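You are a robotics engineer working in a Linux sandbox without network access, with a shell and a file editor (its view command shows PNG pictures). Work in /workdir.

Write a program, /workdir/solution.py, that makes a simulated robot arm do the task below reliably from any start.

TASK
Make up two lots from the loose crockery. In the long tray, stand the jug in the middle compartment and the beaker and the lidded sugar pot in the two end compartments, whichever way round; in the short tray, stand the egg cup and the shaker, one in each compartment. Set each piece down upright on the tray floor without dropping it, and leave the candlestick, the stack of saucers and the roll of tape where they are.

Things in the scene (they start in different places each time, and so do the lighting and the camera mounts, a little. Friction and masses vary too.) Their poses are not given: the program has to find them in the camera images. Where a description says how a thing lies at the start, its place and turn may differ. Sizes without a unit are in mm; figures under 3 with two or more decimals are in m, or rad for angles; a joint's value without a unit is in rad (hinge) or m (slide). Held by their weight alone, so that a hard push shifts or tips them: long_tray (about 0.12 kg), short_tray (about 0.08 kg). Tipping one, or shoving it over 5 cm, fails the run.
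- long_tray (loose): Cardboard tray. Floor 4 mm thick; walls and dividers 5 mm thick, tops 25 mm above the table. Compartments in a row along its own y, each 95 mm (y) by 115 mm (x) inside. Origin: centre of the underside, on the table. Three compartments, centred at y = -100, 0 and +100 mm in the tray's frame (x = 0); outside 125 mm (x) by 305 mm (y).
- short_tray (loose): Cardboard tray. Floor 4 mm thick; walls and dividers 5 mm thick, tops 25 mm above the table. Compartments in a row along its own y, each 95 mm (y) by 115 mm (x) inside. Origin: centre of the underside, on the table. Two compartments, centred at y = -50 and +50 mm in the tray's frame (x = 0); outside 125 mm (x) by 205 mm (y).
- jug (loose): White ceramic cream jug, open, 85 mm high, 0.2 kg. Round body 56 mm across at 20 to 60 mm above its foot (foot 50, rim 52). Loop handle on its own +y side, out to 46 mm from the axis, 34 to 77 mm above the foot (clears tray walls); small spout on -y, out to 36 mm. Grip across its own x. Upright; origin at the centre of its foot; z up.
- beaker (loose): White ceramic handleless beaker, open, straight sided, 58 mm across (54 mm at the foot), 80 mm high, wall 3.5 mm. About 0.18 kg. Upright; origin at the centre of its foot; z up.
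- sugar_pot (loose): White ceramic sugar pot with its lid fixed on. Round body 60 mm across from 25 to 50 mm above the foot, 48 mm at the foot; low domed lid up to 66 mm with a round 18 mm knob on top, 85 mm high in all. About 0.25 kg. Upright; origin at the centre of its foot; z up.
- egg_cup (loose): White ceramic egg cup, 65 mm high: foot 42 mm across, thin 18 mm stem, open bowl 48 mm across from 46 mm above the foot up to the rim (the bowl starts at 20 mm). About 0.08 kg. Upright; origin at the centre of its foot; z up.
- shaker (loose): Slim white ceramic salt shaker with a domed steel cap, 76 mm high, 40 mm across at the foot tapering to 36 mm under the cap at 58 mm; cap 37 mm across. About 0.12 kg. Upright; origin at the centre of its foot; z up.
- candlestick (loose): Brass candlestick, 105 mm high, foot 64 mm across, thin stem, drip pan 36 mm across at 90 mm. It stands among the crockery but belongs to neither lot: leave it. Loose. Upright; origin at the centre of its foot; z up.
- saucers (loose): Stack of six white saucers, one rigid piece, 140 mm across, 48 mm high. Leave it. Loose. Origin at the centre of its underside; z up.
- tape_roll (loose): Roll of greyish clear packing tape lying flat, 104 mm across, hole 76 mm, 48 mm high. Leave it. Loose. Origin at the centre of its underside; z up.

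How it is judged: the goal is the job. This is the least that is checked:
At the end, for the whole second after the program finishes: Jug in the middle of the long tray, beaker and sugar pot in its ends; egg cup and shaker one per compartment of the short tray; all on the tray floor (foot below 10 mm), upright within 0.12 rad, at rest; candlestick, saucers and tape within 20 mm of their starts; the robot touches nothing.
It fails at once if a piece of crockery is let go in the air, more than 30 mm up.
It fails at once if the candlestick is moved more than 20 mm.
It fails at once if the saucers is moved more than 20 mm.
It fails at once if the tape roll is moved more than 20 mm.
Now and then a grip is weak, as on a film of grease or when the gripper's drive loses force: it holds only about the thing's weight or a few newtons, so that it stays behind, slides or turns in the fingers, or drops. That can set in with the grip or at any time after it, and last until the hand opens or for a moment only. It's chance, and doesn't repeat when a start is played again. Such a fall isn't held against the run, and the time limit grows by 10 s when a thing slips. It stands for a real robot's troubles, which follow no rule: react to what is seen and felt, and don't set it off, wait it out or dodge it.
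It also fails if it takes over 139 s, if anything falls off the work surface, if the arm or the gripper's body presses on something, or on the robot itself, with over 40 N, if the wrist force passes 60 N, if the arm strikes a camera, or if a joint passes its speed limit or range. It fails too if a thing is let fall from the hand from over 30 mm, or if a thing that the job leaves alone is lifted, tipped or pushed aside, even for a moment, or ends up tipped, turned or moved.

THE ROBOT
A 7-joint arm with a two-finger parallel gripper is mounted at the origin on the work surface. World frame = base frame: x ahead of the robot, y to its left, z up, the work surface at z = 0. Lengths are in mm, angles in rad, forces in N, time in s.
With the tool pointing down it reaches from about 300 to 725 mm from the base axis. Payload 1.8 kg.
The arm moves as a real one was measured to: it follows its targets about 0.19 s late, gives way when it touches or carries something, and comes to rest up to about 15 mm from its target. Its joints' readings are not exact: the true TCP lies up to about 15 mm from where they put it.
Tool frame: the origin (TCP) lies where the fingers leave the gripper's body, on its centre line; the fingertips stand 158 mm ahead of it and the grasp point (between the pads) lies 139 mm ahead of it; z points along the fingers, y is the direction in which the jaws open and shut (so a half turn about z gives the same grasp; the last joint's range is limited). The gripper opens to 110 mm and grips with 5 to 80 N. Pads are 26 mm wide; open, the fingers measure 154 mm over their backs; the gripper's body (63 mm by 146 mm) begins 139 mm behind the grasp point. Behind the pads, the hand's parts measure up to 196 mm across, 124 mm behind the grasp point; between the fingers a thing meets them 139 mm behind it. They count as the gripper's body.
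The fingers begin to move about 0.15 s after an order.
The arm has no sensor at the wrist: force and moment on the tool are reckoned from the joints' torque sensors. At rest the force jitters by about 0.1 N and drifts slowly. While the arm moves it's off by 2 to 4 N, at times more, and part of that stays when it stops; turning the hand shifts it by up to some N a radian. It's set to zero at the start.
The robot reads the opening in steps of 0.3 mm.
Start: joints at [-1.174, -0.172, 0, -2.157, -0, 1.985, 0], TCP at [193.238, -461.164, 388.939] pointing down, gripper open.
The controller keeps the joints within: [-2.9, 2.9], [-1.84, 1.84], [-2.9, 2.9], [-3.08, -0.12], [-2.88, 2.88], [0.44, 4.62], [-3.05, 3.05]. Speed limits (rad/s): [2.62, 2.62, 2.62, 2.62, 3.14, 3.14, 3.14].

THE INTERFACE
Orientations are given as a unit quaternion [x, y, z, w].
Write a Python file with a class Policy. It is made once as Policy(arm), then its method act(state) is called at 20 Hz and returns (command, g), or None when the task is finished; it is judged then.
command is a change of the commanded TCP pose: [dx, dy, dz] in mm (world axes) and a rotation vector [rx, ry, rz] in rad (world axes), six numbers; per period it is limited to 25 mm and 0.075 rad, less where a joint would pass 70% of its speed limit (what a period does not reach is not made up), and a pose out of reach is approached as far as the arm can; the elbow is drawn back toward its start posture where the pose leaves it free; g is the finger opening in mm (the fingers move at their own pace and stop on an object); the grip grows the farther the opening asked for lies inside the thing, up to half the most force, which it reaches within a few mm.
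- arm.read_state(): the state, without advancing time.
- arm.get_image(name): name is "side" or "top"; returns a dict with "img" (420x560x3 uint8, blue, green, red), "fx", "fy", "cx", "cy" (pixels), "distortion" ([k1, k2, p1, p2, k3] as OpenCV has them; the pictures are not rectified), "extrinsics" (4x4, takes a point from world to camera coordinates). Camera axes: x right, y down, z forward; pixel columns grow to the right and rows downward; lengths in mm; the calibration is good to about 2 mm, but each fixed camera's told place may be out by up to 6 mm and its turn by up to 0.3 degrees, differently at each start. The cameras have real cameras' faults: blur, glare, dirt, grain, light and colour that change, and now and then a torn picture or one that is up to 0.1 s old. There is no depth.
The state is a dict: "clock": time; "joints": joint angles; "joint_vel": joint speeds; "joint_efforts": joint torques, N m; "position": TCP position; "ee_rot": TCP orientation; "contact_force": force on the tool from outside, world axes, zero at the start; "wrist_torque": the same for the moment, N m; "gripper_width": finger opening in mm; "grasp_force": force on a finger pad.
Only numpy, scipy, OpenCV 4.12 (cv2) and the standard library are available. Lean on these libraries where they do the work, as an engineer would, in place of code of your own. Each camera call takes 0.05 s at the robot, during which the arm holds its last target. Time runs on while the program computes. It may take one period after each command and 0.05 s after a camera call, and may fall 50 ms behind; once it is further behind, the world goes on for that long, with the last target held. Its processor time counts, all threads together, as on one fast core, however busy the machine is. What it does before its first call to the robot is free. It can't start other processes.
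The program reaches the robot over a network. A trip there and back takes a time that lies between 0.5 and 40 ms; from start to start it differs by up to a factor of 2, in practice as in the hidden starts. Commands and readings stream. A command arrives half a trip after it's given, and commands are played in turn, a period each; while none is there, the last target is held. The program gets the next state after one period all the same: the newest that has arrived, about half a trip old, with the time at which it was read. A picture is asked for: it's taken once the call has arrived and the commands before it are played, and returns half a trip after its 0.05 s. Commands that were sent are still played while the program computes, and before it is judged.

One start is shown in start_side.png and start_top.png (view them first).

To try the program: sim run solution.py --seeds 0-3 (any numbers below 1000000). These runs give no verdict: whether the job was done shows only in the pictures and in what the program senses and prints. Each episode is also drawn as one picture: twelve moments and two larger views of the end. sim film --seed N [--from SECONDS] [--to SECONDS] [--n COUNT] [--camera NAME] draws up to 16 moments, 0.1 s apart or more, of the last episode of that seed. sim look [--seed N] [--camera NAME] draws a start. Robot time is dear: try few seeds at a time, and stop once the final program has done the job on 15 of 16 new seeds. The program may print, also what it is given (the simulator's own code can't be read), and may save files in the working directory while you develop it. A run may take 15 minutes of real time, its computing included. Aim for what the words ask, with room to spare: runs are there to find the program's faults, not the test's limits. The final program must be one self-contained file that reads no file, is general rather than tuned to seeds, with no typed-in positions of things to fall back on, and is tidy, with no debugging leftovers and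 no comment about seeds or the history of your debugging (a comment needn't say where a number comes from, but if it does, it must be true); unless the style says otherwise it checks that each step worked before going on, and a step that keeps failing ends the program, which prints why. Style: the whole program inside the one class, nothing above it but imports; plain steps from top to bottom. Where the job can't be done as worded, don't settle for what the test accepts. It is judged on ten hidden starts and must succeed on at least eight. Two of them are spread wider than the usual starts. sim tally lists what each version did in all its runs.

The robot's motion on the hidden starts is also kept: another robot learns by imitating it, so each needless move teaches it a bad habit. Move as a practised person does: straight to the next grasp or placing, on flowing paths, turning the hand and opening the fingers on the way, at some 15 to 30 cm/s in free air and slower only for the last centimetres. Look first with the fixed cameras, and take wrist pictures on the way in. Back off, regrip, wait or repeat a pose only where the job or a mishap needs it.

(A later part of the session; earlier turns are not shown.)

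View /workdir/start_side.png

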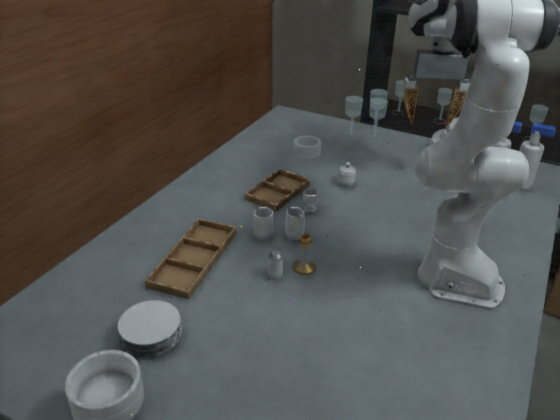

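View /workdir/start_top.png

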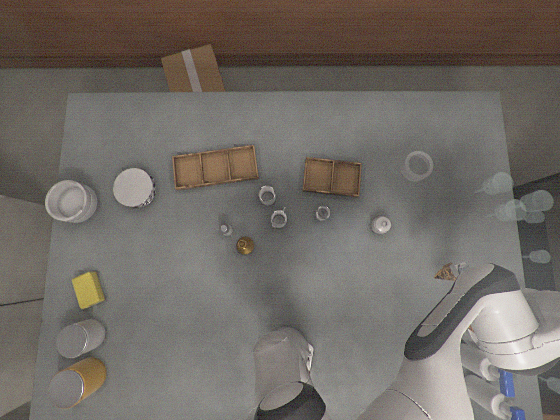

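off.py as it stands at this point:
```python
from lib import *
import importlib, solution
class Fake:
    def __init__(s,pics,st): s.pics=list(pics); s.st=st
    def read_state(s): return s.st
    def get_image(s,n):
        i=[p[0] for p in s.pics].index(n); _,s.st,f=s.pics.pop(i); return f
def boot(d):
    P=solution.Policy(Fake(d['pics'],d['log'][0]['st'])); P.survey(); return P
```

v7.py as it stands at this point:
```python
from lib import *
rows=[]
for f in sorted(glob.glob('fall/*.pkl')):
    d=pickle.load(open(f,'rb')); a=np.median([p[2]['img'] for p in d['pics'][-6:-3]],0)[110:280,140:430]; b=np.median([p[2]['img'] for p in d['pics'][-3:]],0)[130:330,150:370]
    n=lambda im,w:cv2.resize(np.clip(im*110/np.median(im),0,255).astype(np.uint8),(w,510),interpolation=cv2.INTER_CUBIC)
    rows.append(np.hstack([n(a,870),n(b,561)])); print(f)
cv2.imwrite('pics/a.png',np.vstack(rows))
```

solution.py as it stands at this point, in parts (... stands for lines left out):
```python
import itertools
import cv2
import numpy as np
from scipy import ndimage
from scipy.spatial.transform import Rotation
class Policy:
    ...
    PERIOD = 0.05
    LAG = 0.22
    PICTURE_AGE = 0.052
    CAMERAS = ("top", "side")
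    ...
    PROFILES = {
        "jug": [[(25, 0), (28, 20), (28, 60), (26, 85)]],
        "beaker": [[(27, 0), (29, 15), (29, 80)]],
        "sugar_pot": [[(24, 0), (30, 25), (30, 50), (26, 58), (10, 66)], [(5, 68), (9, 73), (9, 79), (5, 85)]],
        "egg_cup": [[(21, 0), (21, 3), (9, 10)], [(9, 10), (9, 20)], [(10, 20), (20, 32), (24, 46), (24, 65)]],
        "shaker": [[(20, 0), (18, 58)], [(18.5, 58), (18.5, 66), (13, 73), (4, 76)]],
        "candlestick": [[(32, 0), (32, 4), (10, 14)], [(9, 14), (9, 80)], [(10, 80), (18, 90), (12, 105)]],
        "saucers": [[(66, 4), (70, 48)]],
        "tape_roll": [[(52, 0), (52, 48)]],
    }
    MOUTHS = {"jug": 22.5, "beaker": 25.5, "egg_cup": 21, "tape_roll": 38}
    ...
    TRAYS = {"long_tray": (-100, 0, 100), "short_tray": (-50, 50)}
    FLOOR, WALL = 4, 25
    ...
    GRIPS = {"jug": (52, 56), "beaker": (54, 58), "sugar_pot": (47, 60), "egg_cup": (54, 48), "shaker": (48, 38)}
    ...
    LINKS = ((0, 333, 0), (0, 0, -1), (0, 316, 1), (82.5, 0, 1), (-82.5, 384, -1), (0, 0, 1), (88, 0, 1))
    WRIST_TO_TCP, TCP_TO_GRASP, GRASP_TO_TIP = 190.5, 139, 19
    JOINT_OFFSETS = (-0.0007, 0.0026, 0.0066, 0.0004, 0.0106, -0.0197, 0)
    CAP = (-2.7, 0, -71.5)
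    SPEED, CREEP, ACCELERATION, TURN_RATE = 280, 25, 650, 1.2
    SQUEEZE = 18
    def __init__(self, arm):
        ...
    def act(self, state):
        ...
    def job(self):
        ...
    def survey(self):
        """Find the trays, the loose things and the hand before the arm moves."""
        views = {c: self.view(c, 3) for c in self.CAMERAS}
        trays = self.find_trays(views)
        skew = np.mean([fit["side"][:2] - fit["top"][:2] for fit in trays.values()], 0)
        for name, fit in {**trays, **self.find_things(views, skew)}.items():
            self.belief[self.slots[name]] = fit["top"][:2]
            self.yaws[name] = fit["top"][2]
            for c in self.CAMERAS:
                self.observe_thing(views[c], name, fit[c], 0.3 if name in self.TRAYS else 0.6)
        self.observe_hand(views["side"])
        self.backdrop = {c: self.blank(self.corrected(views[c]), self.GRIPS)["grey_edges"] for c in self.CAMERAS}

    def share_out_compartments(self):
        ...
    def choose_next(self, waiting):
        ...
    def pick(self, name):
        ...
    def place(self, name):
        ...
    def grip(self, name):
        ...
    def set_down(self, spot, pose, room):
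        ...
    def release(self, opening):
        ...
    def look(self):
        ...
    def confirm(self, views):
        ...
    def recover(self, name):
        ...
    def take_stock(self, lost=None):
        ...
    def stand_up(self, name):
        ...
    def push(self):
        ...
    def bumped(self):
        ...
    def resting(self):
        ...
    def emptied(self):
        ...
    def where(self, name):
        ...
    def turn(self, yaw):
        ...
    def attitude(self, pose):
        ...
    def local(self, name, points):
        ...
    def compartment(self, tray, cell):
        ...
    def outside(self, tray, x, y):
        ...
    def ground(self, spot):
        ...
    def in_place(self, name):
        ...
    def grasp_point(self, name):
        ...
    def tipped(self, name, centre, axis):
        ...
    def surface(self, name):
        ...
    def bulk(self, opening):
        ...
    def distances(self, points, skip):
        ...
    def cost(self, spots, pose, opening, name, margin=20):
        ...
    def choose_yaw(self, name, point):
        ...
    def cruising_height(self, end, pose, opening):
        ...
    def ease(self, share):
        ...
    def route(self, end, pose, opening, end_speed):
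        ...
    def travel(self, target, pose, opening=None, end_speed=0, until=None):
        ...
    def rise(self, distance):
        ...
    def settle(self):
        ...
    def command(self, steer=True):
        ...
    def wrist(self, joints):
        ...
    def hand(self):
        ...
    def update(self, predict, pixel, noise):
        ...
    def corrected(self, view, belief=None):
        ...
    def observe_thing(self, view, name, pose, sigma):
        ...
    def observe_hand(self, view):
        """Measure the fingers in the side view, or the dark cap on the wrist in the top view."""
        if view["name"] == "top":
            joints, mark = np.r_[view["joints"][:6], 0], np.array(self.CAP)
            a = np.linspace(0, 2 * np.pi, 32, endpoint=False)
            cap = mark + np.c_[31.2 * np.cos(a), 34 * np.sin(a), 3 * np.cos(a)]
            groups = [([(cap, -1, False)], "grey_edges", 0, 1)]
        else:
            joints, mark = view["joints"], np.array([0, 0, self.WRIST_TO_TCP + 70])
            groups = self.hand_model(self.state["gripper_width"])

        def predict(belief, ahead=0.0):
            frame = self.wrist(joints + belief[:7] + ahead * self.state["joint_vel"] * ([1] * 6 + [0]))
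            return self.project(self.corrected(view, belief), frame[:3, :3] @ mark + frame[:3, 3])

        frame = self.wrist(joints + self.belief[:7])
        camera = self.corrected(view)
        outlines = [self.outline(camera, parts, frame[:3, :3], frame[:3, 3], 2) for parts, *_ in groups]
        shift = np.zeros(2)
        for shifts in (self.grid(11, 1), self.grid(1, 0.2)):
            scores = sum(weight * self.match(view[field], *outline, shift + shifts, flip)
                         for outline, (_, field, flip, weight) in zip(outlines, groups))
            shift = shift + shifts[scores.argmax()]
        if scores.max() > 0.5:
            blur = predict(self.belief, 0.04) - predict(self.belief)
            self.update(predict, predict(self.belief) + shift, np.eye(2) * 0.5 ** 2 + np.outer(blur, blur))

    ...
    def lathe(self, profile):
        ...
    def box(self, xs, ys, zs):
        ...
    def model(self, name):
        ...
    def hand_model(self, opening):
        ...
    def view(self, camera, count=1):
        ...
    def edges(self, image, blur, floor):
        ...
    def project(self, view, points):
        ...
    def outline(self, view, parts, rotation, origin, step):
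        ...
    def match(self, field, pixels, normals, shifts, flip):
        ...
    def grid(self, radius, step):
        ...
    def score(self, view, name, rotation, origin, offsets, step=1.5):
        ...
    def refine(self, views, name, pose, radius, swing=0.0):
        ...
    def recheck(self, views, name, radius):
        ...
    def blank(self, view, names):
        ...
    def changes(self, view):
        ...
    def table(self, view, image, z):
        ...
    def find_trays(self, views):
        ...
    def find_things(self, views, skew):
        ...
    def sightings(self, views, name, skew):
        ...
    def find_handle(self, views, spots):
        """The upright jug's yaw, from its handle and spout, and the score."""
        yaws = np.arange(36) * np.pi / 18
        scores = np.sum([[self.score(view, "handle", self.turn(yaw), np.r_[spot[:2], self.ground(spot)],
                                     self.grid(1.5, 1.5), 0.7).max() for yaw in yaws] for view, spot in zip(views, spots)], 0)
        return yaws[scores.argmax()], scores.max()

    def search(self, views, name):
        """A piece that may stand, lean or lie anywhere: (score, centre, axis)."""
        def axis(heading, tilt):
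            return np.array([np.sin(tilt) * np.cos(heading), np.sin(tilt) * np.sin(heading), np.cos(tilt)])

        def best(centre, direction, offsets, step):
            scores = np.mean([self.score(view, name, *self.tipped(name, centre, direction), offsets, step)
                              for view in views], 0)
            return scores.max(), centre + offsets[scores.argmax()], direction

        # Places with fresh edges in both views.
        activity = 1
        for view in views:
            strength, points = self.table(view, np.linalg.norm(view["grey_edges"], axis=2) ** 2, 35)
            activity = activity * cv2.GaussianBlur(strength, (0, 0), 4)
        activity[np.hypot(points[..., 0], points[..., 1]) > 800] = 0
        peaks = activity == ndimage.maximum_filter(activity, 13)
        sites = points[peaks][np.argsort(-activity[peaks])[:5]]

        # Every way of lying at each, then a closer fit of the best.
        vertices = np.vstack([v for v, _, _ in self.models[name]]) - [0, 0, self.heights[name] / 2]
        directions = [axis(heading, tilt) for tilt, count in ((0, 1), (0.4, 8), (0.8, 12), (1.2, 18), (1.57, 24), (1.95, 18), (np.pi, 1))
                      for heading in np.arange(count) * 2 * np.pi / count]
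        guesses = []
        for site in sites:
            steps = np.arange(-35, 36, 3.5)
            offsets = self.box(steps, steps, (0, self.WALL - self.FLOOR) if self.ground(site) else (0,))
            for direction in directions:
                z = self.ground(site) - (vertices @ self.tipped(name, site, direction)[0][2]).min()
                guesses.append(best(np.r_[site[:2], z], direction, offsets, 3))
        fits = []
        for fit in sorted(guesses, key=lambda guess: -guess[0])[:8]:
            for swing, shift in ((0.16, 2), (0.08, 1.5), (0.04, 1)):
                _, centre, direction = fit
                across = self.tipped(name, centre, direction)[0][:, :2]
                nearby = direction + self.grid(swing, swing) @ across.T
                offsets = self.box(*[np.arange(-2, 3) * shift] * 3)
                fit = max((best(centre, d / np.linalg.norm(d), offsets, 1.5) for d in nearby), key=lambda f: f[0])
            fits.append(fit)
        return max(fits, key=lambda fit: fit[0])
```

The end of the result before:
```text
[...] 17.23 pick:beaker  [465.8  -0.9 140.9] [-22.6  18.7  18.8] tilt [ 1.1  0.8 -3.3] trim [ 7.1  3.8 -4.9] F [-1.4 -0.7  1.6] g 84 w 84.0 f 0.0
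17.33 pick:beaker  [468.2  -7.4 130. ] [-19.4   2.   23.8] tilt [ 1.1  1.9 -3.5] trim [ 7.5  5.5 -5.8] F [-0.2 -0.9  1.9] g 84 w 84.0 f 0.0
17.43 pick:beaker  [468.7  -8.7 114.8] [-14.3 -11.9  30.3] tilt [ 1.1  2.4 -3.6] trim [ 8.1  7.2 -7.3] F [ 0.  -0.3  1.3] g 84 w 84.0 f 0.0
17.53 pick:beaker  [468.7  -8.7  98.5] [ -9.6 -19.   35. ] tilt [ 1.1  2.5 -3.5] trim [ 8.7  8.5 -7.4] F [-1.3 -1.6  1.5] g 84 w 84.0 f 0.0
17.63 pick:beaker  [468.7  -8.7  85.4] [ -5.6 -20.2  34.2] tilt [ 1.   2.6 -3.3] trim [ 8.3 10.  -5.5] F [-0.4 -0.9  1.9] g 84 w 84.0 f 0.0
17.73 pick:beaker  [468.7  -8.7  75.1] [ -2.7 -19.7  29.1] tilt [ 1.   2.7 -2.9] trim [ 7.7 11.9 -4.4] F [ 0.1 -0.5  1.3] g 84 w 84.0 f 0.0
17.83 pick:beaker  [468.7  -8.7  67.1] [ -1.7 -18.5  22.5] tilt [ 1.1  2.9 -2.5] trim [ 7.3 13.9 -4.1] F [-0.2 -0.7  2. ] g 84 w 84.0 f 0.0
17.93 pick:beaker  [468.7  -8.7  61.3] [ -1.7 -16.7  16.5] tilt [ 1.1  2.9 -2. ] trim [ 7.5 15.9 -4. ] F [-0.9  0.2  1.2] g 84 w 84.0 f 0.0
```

```bash
cd /workdir; cat > exp3.py <<'E'
import numpy as np
class Policy:
    def __init__(s,arm): s.p=arm.read_state()['position'].copy(); s.gen=s.run()
    def go(s,p):
        p=np.array(p,float); n=int(np.linalg.norm(p-s.p)/10)+1; d=(p-s.p)/n; s.p=p
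        for i in range(n): yield np.r_[d,0,0,0],110
        for i in range(10): yield np.zeros(6),110
        print(p,(s.st['position']-p).round(1),s.st['joints'].round(2),s.st['ee_rot'].round(3))
    def run(s):
        for p in [(600,0,290),(760,0,290),(790,0,290),(830,0,290),(600,0,290)]: yield from s.go(p)
    def act(s,st): s.st=st; return next(s.gen,None)
E
sim run exp3.py --seeds 4
python3 - <<'E'
s=open('solution.py').read()
def sub(a,b):
    global s
    assert a in s,a
    s=s.replace(a,b)
i=s.index("    def search(")
s=s[:i]+'''    def evidence(self, views, name, centre, axis, offsets, step, roll=None):
        """The length of a tipped piece's outline that lies on edges, less the length that does not."""
        rotation, origin = self.tipped(name, centre, axis)
        total = 0
        for view in views:
            eye = -view["extrinsics"][:3, :3].T @ view["extrinsics"][:3, 3]
            sight = axis @ (eye - centre) / np.linalg.norm(eye - centre)
            parts = [part for part in self.models[name] if part[2] or sight > 0.1]
            if sight < -0.1:
                parts.append((self.lathe(self.PROFILES[name][0][:1]), FOOT, False))
            if roll is not None:
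                parts += [(v @ self.turn(roll).T, sign, solid) for v, sign, solid in self.models["handle"]]
            pixels, normals = self.outline(view, parts, rotation, origin, step)
            shifts = self.project(view, centre + offsets) - self.project(view, centre)
            total += (self.match(view["grey_edges"], pixels, normals, shifts, FLIP) - BASE) * len(pixels) * step
        return total

    def search(self, views, name):
        """A piece that may stand, lean or lie anywhere: (evidence, centre, axis)."""
        vertices = np.vstack([v for v, _, _ in self.models[name]]) - [0, 0, self.heights[name] / 2]

        def fit(centre, heading, tilt, offsets, step, rest=True):
            axis = np.array([np.sin(tilt) * np.cos(heading), np.sin(tilt) * np.sin(heading), np.cos(tilt)])
            if rest:
                centre = np.r_[centre[:2], self.ground(centre) - (vertices @ self.tipped(name, centre, axis)[0][2]).min()]
            scores = self.evidence(views, name, centre, axis, offsets, step)
            return scores.max(), centre + offsets[scores.argmax()], heading, tilt, axis

        def by_tray(spot, distance):
            return any(self.outside(tray, *self.local(tray, spot)) < distance for tray in self.TRAYS)

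        # Places with fresh edges in both views.
        activity = 1
        for view in views:
            strength, points = self.table(view, np.linalg.norm(view["grey_edges"], axis=2) ** 2, 35)
            activity = activity * cv2.GaussianBlur(strength, (0, 0), 4)
        activity[np.hypot(points[..., 0], points[..., 1]) > 800] = 0
        peaks = activity == ndimage.maximum_filter(activity, 13)
        sites = points[peaks][np.argsort(-activity[peaks])[:NS]]

        # On the open table it stands or lies flat; at a tray it may also lean, or lie on the walls.
        guesses = []
        steps = np.arange(-35, 36, 3.5)
        for site in sites:
            tilts = [(0, 1), (np.pi / 2, 24), (np.pi, 1)] + [(0.4, 8), (0.8, 12), (1.2, 18), (1.95, 18)] * by_tray(site, 50)
            offsets = self.box(steps, steps, (0, self.WALL - self.ground(site)) if by_tray(site, 0) else (0,))
            guesses += [fit(site, heading, tilt, offsets, 3)
                        for tilt, count in tilts for heading in np.arange(count) * 2 * np.pi / count]
        guesses = sorted(guesses, key=lambda guess: -guess[0])[:6]
        guesses += [fit(g[1], g[2] + np.pi, np.pi - g[3], self.box(*[(-6, -3, 0, 3, 6)] * 2, (0,)), 3, False) for g in guesses[:2]]
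        fits = []
        for best in guesses:
            free = by_tray(best[1], 30) and 0 < best[3] < np.pi
            for swing, shift in ((0.15, 2), (0.07, 1.5), (0.04, 1)):
                _, centre, heading, tilt, _ = best
                steps = np.arange(-2, 3) * shift
                turns = itertools.product((0, -swing, swing), (0, -swing, swing) if free else (0,))
                best = max((fit(centre, heading + a, tilt + b, self.box(steps, steps, steps if free else (0,)), 1.5, not free and not by_tray(centre, 0))
                            for a, b in turns), key=lambda f: f[0])
            score, centre, _, _, axis = best
            if name == "jug":
                score = max(self.evidence(views, name, centre, axis, np.zeros((1, 3)), 1.5, roll)[0]
                            for roll in np.arange(24) * np.pi / 12)
            fits.append((score, centre, axis))
        self.fits = fits
        return max(fits, key=lambda f: f[0])
FOOT,FLIP,BASE,NS=1,.5,.12,4
'''
open('solution.py','w').write(s)
E
cat > t7.py <<'E'
from off import *
import sys,time
T=[]  # file, time, name, approx xy, truth axis
def add(f,*items): 
    for it in items: T.append((f,1e9)+it)
add('fall/225746_8797.pkl',('jug',(630,150),(-.1,-1,0)),('shaker',(560,-165),(.1,.85,.5)),('egg_cup',(600,-295),(0,0,1)),('sugar_pot',(465,-145),(0,-1,0)),('beaker',(385,-330),(-.2,-1,0)))
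add('fall/225760_9262.pkl',('jug',(535,265),(-.1,1,0)),('shaker',(680,170),(-.6,-.75,0)),('egg_cup',(390,235),(.5,-.85,0)),('sugar_pot',(430,-130),(-.3,-.95,0)),('beaker',(650,-65),(.1,.95,.3)))
add('fall/225762_1790.pkl',('jug',(505,-335),(-.8,-.6,0)),('shaker',(490,-130),(0,-1,0.2)),('egg_cup',(405,70),(0,0,1)),('sugar_pot',(640,285),(0,-.7,.7)),('beaker',(430,320),(.75,-.65,0)))
add('fall/225763_6324.pkl',('jug',(560,-235),(-.95,0,.25)),('shaker',(565,320),(-.6,.8,0)),('egg_cup',(555,205),(0,0,1)),('sugar_pot',(560,-315),(0,1,0)),('beaker',(430,-175),(.75,-.65,0)))
T+=[('logs/225567_0687.pkl',21.7,'shaker',(439,119),(.5,-.85,0)),('logs/225567_0687.pkl',33.55,'shaker',(456,148),(.5,-.85,0)),
('logs/225445_5628.pkl',18.95,'egg_cup',(510,-32),(.26,-.97,0)),('logs/225445_5628.pkl',46.3,'egg_cup',(548,2),(0,0,1)),('logs/225445_5628.pkl',62.6,'jug',(522,248),(-.9,.4,0)),('logs/225445_5628.pkl',76.8,'jug',(396,-14),(-.9,.4,0)),('logs/225445_5628.pkl',89.9,'jug',(402,-19),(0,0,-1)),('logs/225445_5628.pkl',110.7,'egg_cup',(517,-1),(.9,.4,0))]
cache={}
def setup(f,t):
    if (f,t) not in cache:
        d=pickle.load(open(f,'rb')); P=boot(d); P.belief=d['belief']; vs=[]
        for cam in P.CAMERAS:
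            pics=[p for p in d['pics'] if p[0]==cam and p[1]['clock']<=t][-3:]
            P.arm=Fake(pics,pics[0][1]); v=P.changes(P.corrected(P.view(cam,3))); v['med']=np.median([p[2]['img'] for p in pics],0); vs.append(v)
        cache[f,t]=P,vs
    return cache[f,t]
def run(show=False):
    ims=[];bad=0;ms=[]
    for f,t,n,xy,ax in T:
        P,vs=setup(f,t); ws=[]
        for v in vs:
            m=np.zeros(v['img'].shape[:2],np.uint8); cv2.fillConvexPoly(m,cv2.convexHull(P.project(v,P.lathe([(75,0),(75,70)])+np.r_[xy,0]).astype(np.int32)),1)
            ws.append({**v,'grey_edges':v['grey_edges']*m[...,None]})
        t0=time.process_time(); s,c,a=P.search(ws,n); dt=time.process_time()-t0
        ax=np.array(ax)/np.linalg.norm(ax); ang=np.degrees(np.arccos(np.clip(a@ax,-1,1))); bad+=ang>35
        good=max([x[0] for x in P.fits if x[2]@ax>.7],default=0); wrong=max([x[0] for x in P.fits if x[2]@ax<.3],default=0); ms.append((good-wrong)/s)
        if show:
            print(f[-8:],n,'%.0f'%s,c,a,'ang %.0f margin %.2f t %.2f'%(ang,ms[-1],dt)); col=[]
            for v in vs:
                u=P.project(v,c).astype(int); h=25; im=v['med'][u[1]-h:u[1]+h,u[0]-h:u[0]+h]
                im=cv2.resize(np.clip(im*110/np.median(im),0,255).astype(np.uint8),(225,225),interpolation=cv2.INTER_CUBIC)
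                for p in P.outline(v,P.models[n],*P.tipped(n,c,a),1.5)[0]: cv2.circle(im,tuple(((p-u+h+.5)*4.5).astype(int)),1,(0,0,255),-1)
                col.append(im)
            ims.append(np.vstack(col))
    if show: cv2.imwrite('pics/a.png',np.vstack([np.hstack(ims[i:i+7]) for i in range(0,28,7)]))
    return bad,np.sort(ms)[:7]
if __name__=='__main__': print(run(True))
E
python3 t7.py
```

View /workdir/pics/a.png

```text
seed 4: ran (9.45 s)
  peaks (forces smoothed over 0.04 s; joint_speed as a share of its limit): {'wrist_N': 3.93, 'joint_speed': 0.52}
  printed:
    [600.   0. 290.] [-4.5  0.8 -3.4] [-0.34  0.21  0.35 -1.97 -0.07  2.17  1.22] [ 0.834 -0.552 -0.003 -0.006]
    [760.   0. 290.] [-4.4 -0.7 -4.9] [-0.11  0.76  0.17 -1.11 -0.11  1.86  1.22] [ 0.832 -0.555 -0.001 -0.004]
    [790.   0. 290.] [-6.8 -2.2 -4.1] [-0.06  0.94  0.13 -0.78 -0.11  1.72  1.22] [ 0.828 -0.56   0.001  0.004]
    [830.   0. 290.] [-33.9  -2.6  -7.5] [-0.01  1.09  0.04 -0.53 -0.04  1.63  1.2 ] [ 0.827 -0.561  0.007 -0.001]
    [600.   0. 290.] [  2.9  -0.  -16.1] [-0.02  0.24  0.02 -1.94 -0.03  2.17  1.2 ] [ 0.831 -0.556 -0.001  0.01 ]
seed 4 drawn, picture: /workdir/pics/film_41_4.png
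1 run
8797.pkl jug 73 [676.5 134.   31. ] [0.18 0.98 0.  ] ang 175 margin -0.00 t 0.78
8797.pkl shaker 42 [ 576.5  -182.     38.41] [0.09 0.9  0.43] ang 5 margin 0.02 t 0.49
8797.pkl egg_cup 43 [ 627.  -323.    36.5] [-0.  0.  1.] ang 0 margin 0.46 t 0.67
8797.pkl sugar_pot 82 [ 485.5 -180.    30. ] [ 0. -1.  0.] ang 0 margin 0.34 t 0.21
8797.pkl beaker 86 [ 406.5 -350.    29.5] [0.18 0.98 0.  ] ang 179 margin -0.11 t 0.22
9262.pkl jug 103 [550.5 250.5  28. ] [-0.11  0.99  0.  ] ang 1 margin 0.11 t 0.49
9262.pkl shaker 51 [675.5 162.5  23.5] [-0.57 -0.82 -0.07] ang 6 margin 0.27 t 0.50
9262.pkl egg_cup 91 [411.  229.5  24.5] [ 0.5  -0.87  0.  ] ang 0 margin 0.57 t 0.29
9262.pkl sugar_pot 105 [ 445.  -141.5   30. ] [-0.34 -0.94  0.  ] ang 2 margin 0.39 t 0.21
9262.pkl beaker 124 [645.5  -75.5   42.16] [0.01 0.93 0.36] ang 7 margin 0.26 t 0.54
1790.pkl jug 83 [ 508.5 -361.5   28. ] [-0.84 -0.54  0.  ] ang 4 margin 0.05 t 0.44
1790.pkl shaker 41 [ 505.5  -156.5    34.05] [ 0.14 -0.79 -0.6 ] ang 49 margin -0.00 t 0.50
1790.pkl egg_cup 75 [413.   55.   32.5] [0. 0. 1.] ang 0 margin 0.52 t 0.29
1790.pkl sugar_pot 66 [662.5  255.    35.65] [ 0.32 -0.76 -0.56] ang 82 margin -0.15 t 0.48
1790.pkl beaker 110 [451.5 301.5  29.5] [-0.78  0.62  0.  ] ang 178 margin -0.06 t 0.22
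6324.pkl jug 44 [ 616.  -246.5   59. ] [-0.11  0.98 -0.15] ang 86 margin -0.00 t 0.89
6324.pkl shaker 59 [597.  328.5  23. ] [-0.62  0.78 -0.08] ang 5 margin 0.18 t 0.52
6324.pkl egg_cup 118 [586.  200.5  36.5] [0. 0. 1.] ang 0 margin 0.44 t 0.65
6324.pkl sugar_pot 54 [ 619.5  -325.     35.65] [ 0.35 -0.72 -0.6 ] ang 136 margin -0.31 t 0.47
6324.pkl beaker 111 [ 477.5 -176.    29.5] [-0.75  0.66  0.  ] ang 180 margin -0.04 t 0.23
0687.pkl shaker 63 [437.5 121.5  20. ] [ 0.54 -0.84  0.  ] ang 2 margin 0.17 t 0.21
0687.pkl shaker 67 [455.5 150.   20. ] [ 0.56 -0.83  0.  ] ang 4 margin 0.25 t 0.21
5628.pkl egg_cup 92 [510.5 -32.5  24.5] [ 0.29 -0.96  0.  ] ang 2 margin 0.39 t 0.31
5628.pkl egg_cup 93 [547.    3.5  32.5] [-0.  0.  1.] ang 0 margin 0.43 t 0.29
5628.pkl jug 157 [521. 249.  28.] [-0.93  0.36  0.  ] ang 3 margin 0.28 t 0.49
5628.pkl jug 81 [396.  -14.5  28. ] [-0.93  0.36  0.  ] ang 3 margin 0.15 t 0.45
5628.pkl jug 143 [406.  -23.   42.5] [-0.  0.  1.] ang 180 margin -0.06 t 0.45
5628.pkl egg_cup 76 [517.5  -0.5  24.5] [0.9  0.43 0.  ] ang 1 margin 0.51 t 0.29
(np.int64(9), array([-0.31, -0.15, -0.11, -0.06, -0.06, -0.04, -0.  ], dtype=float32))
```

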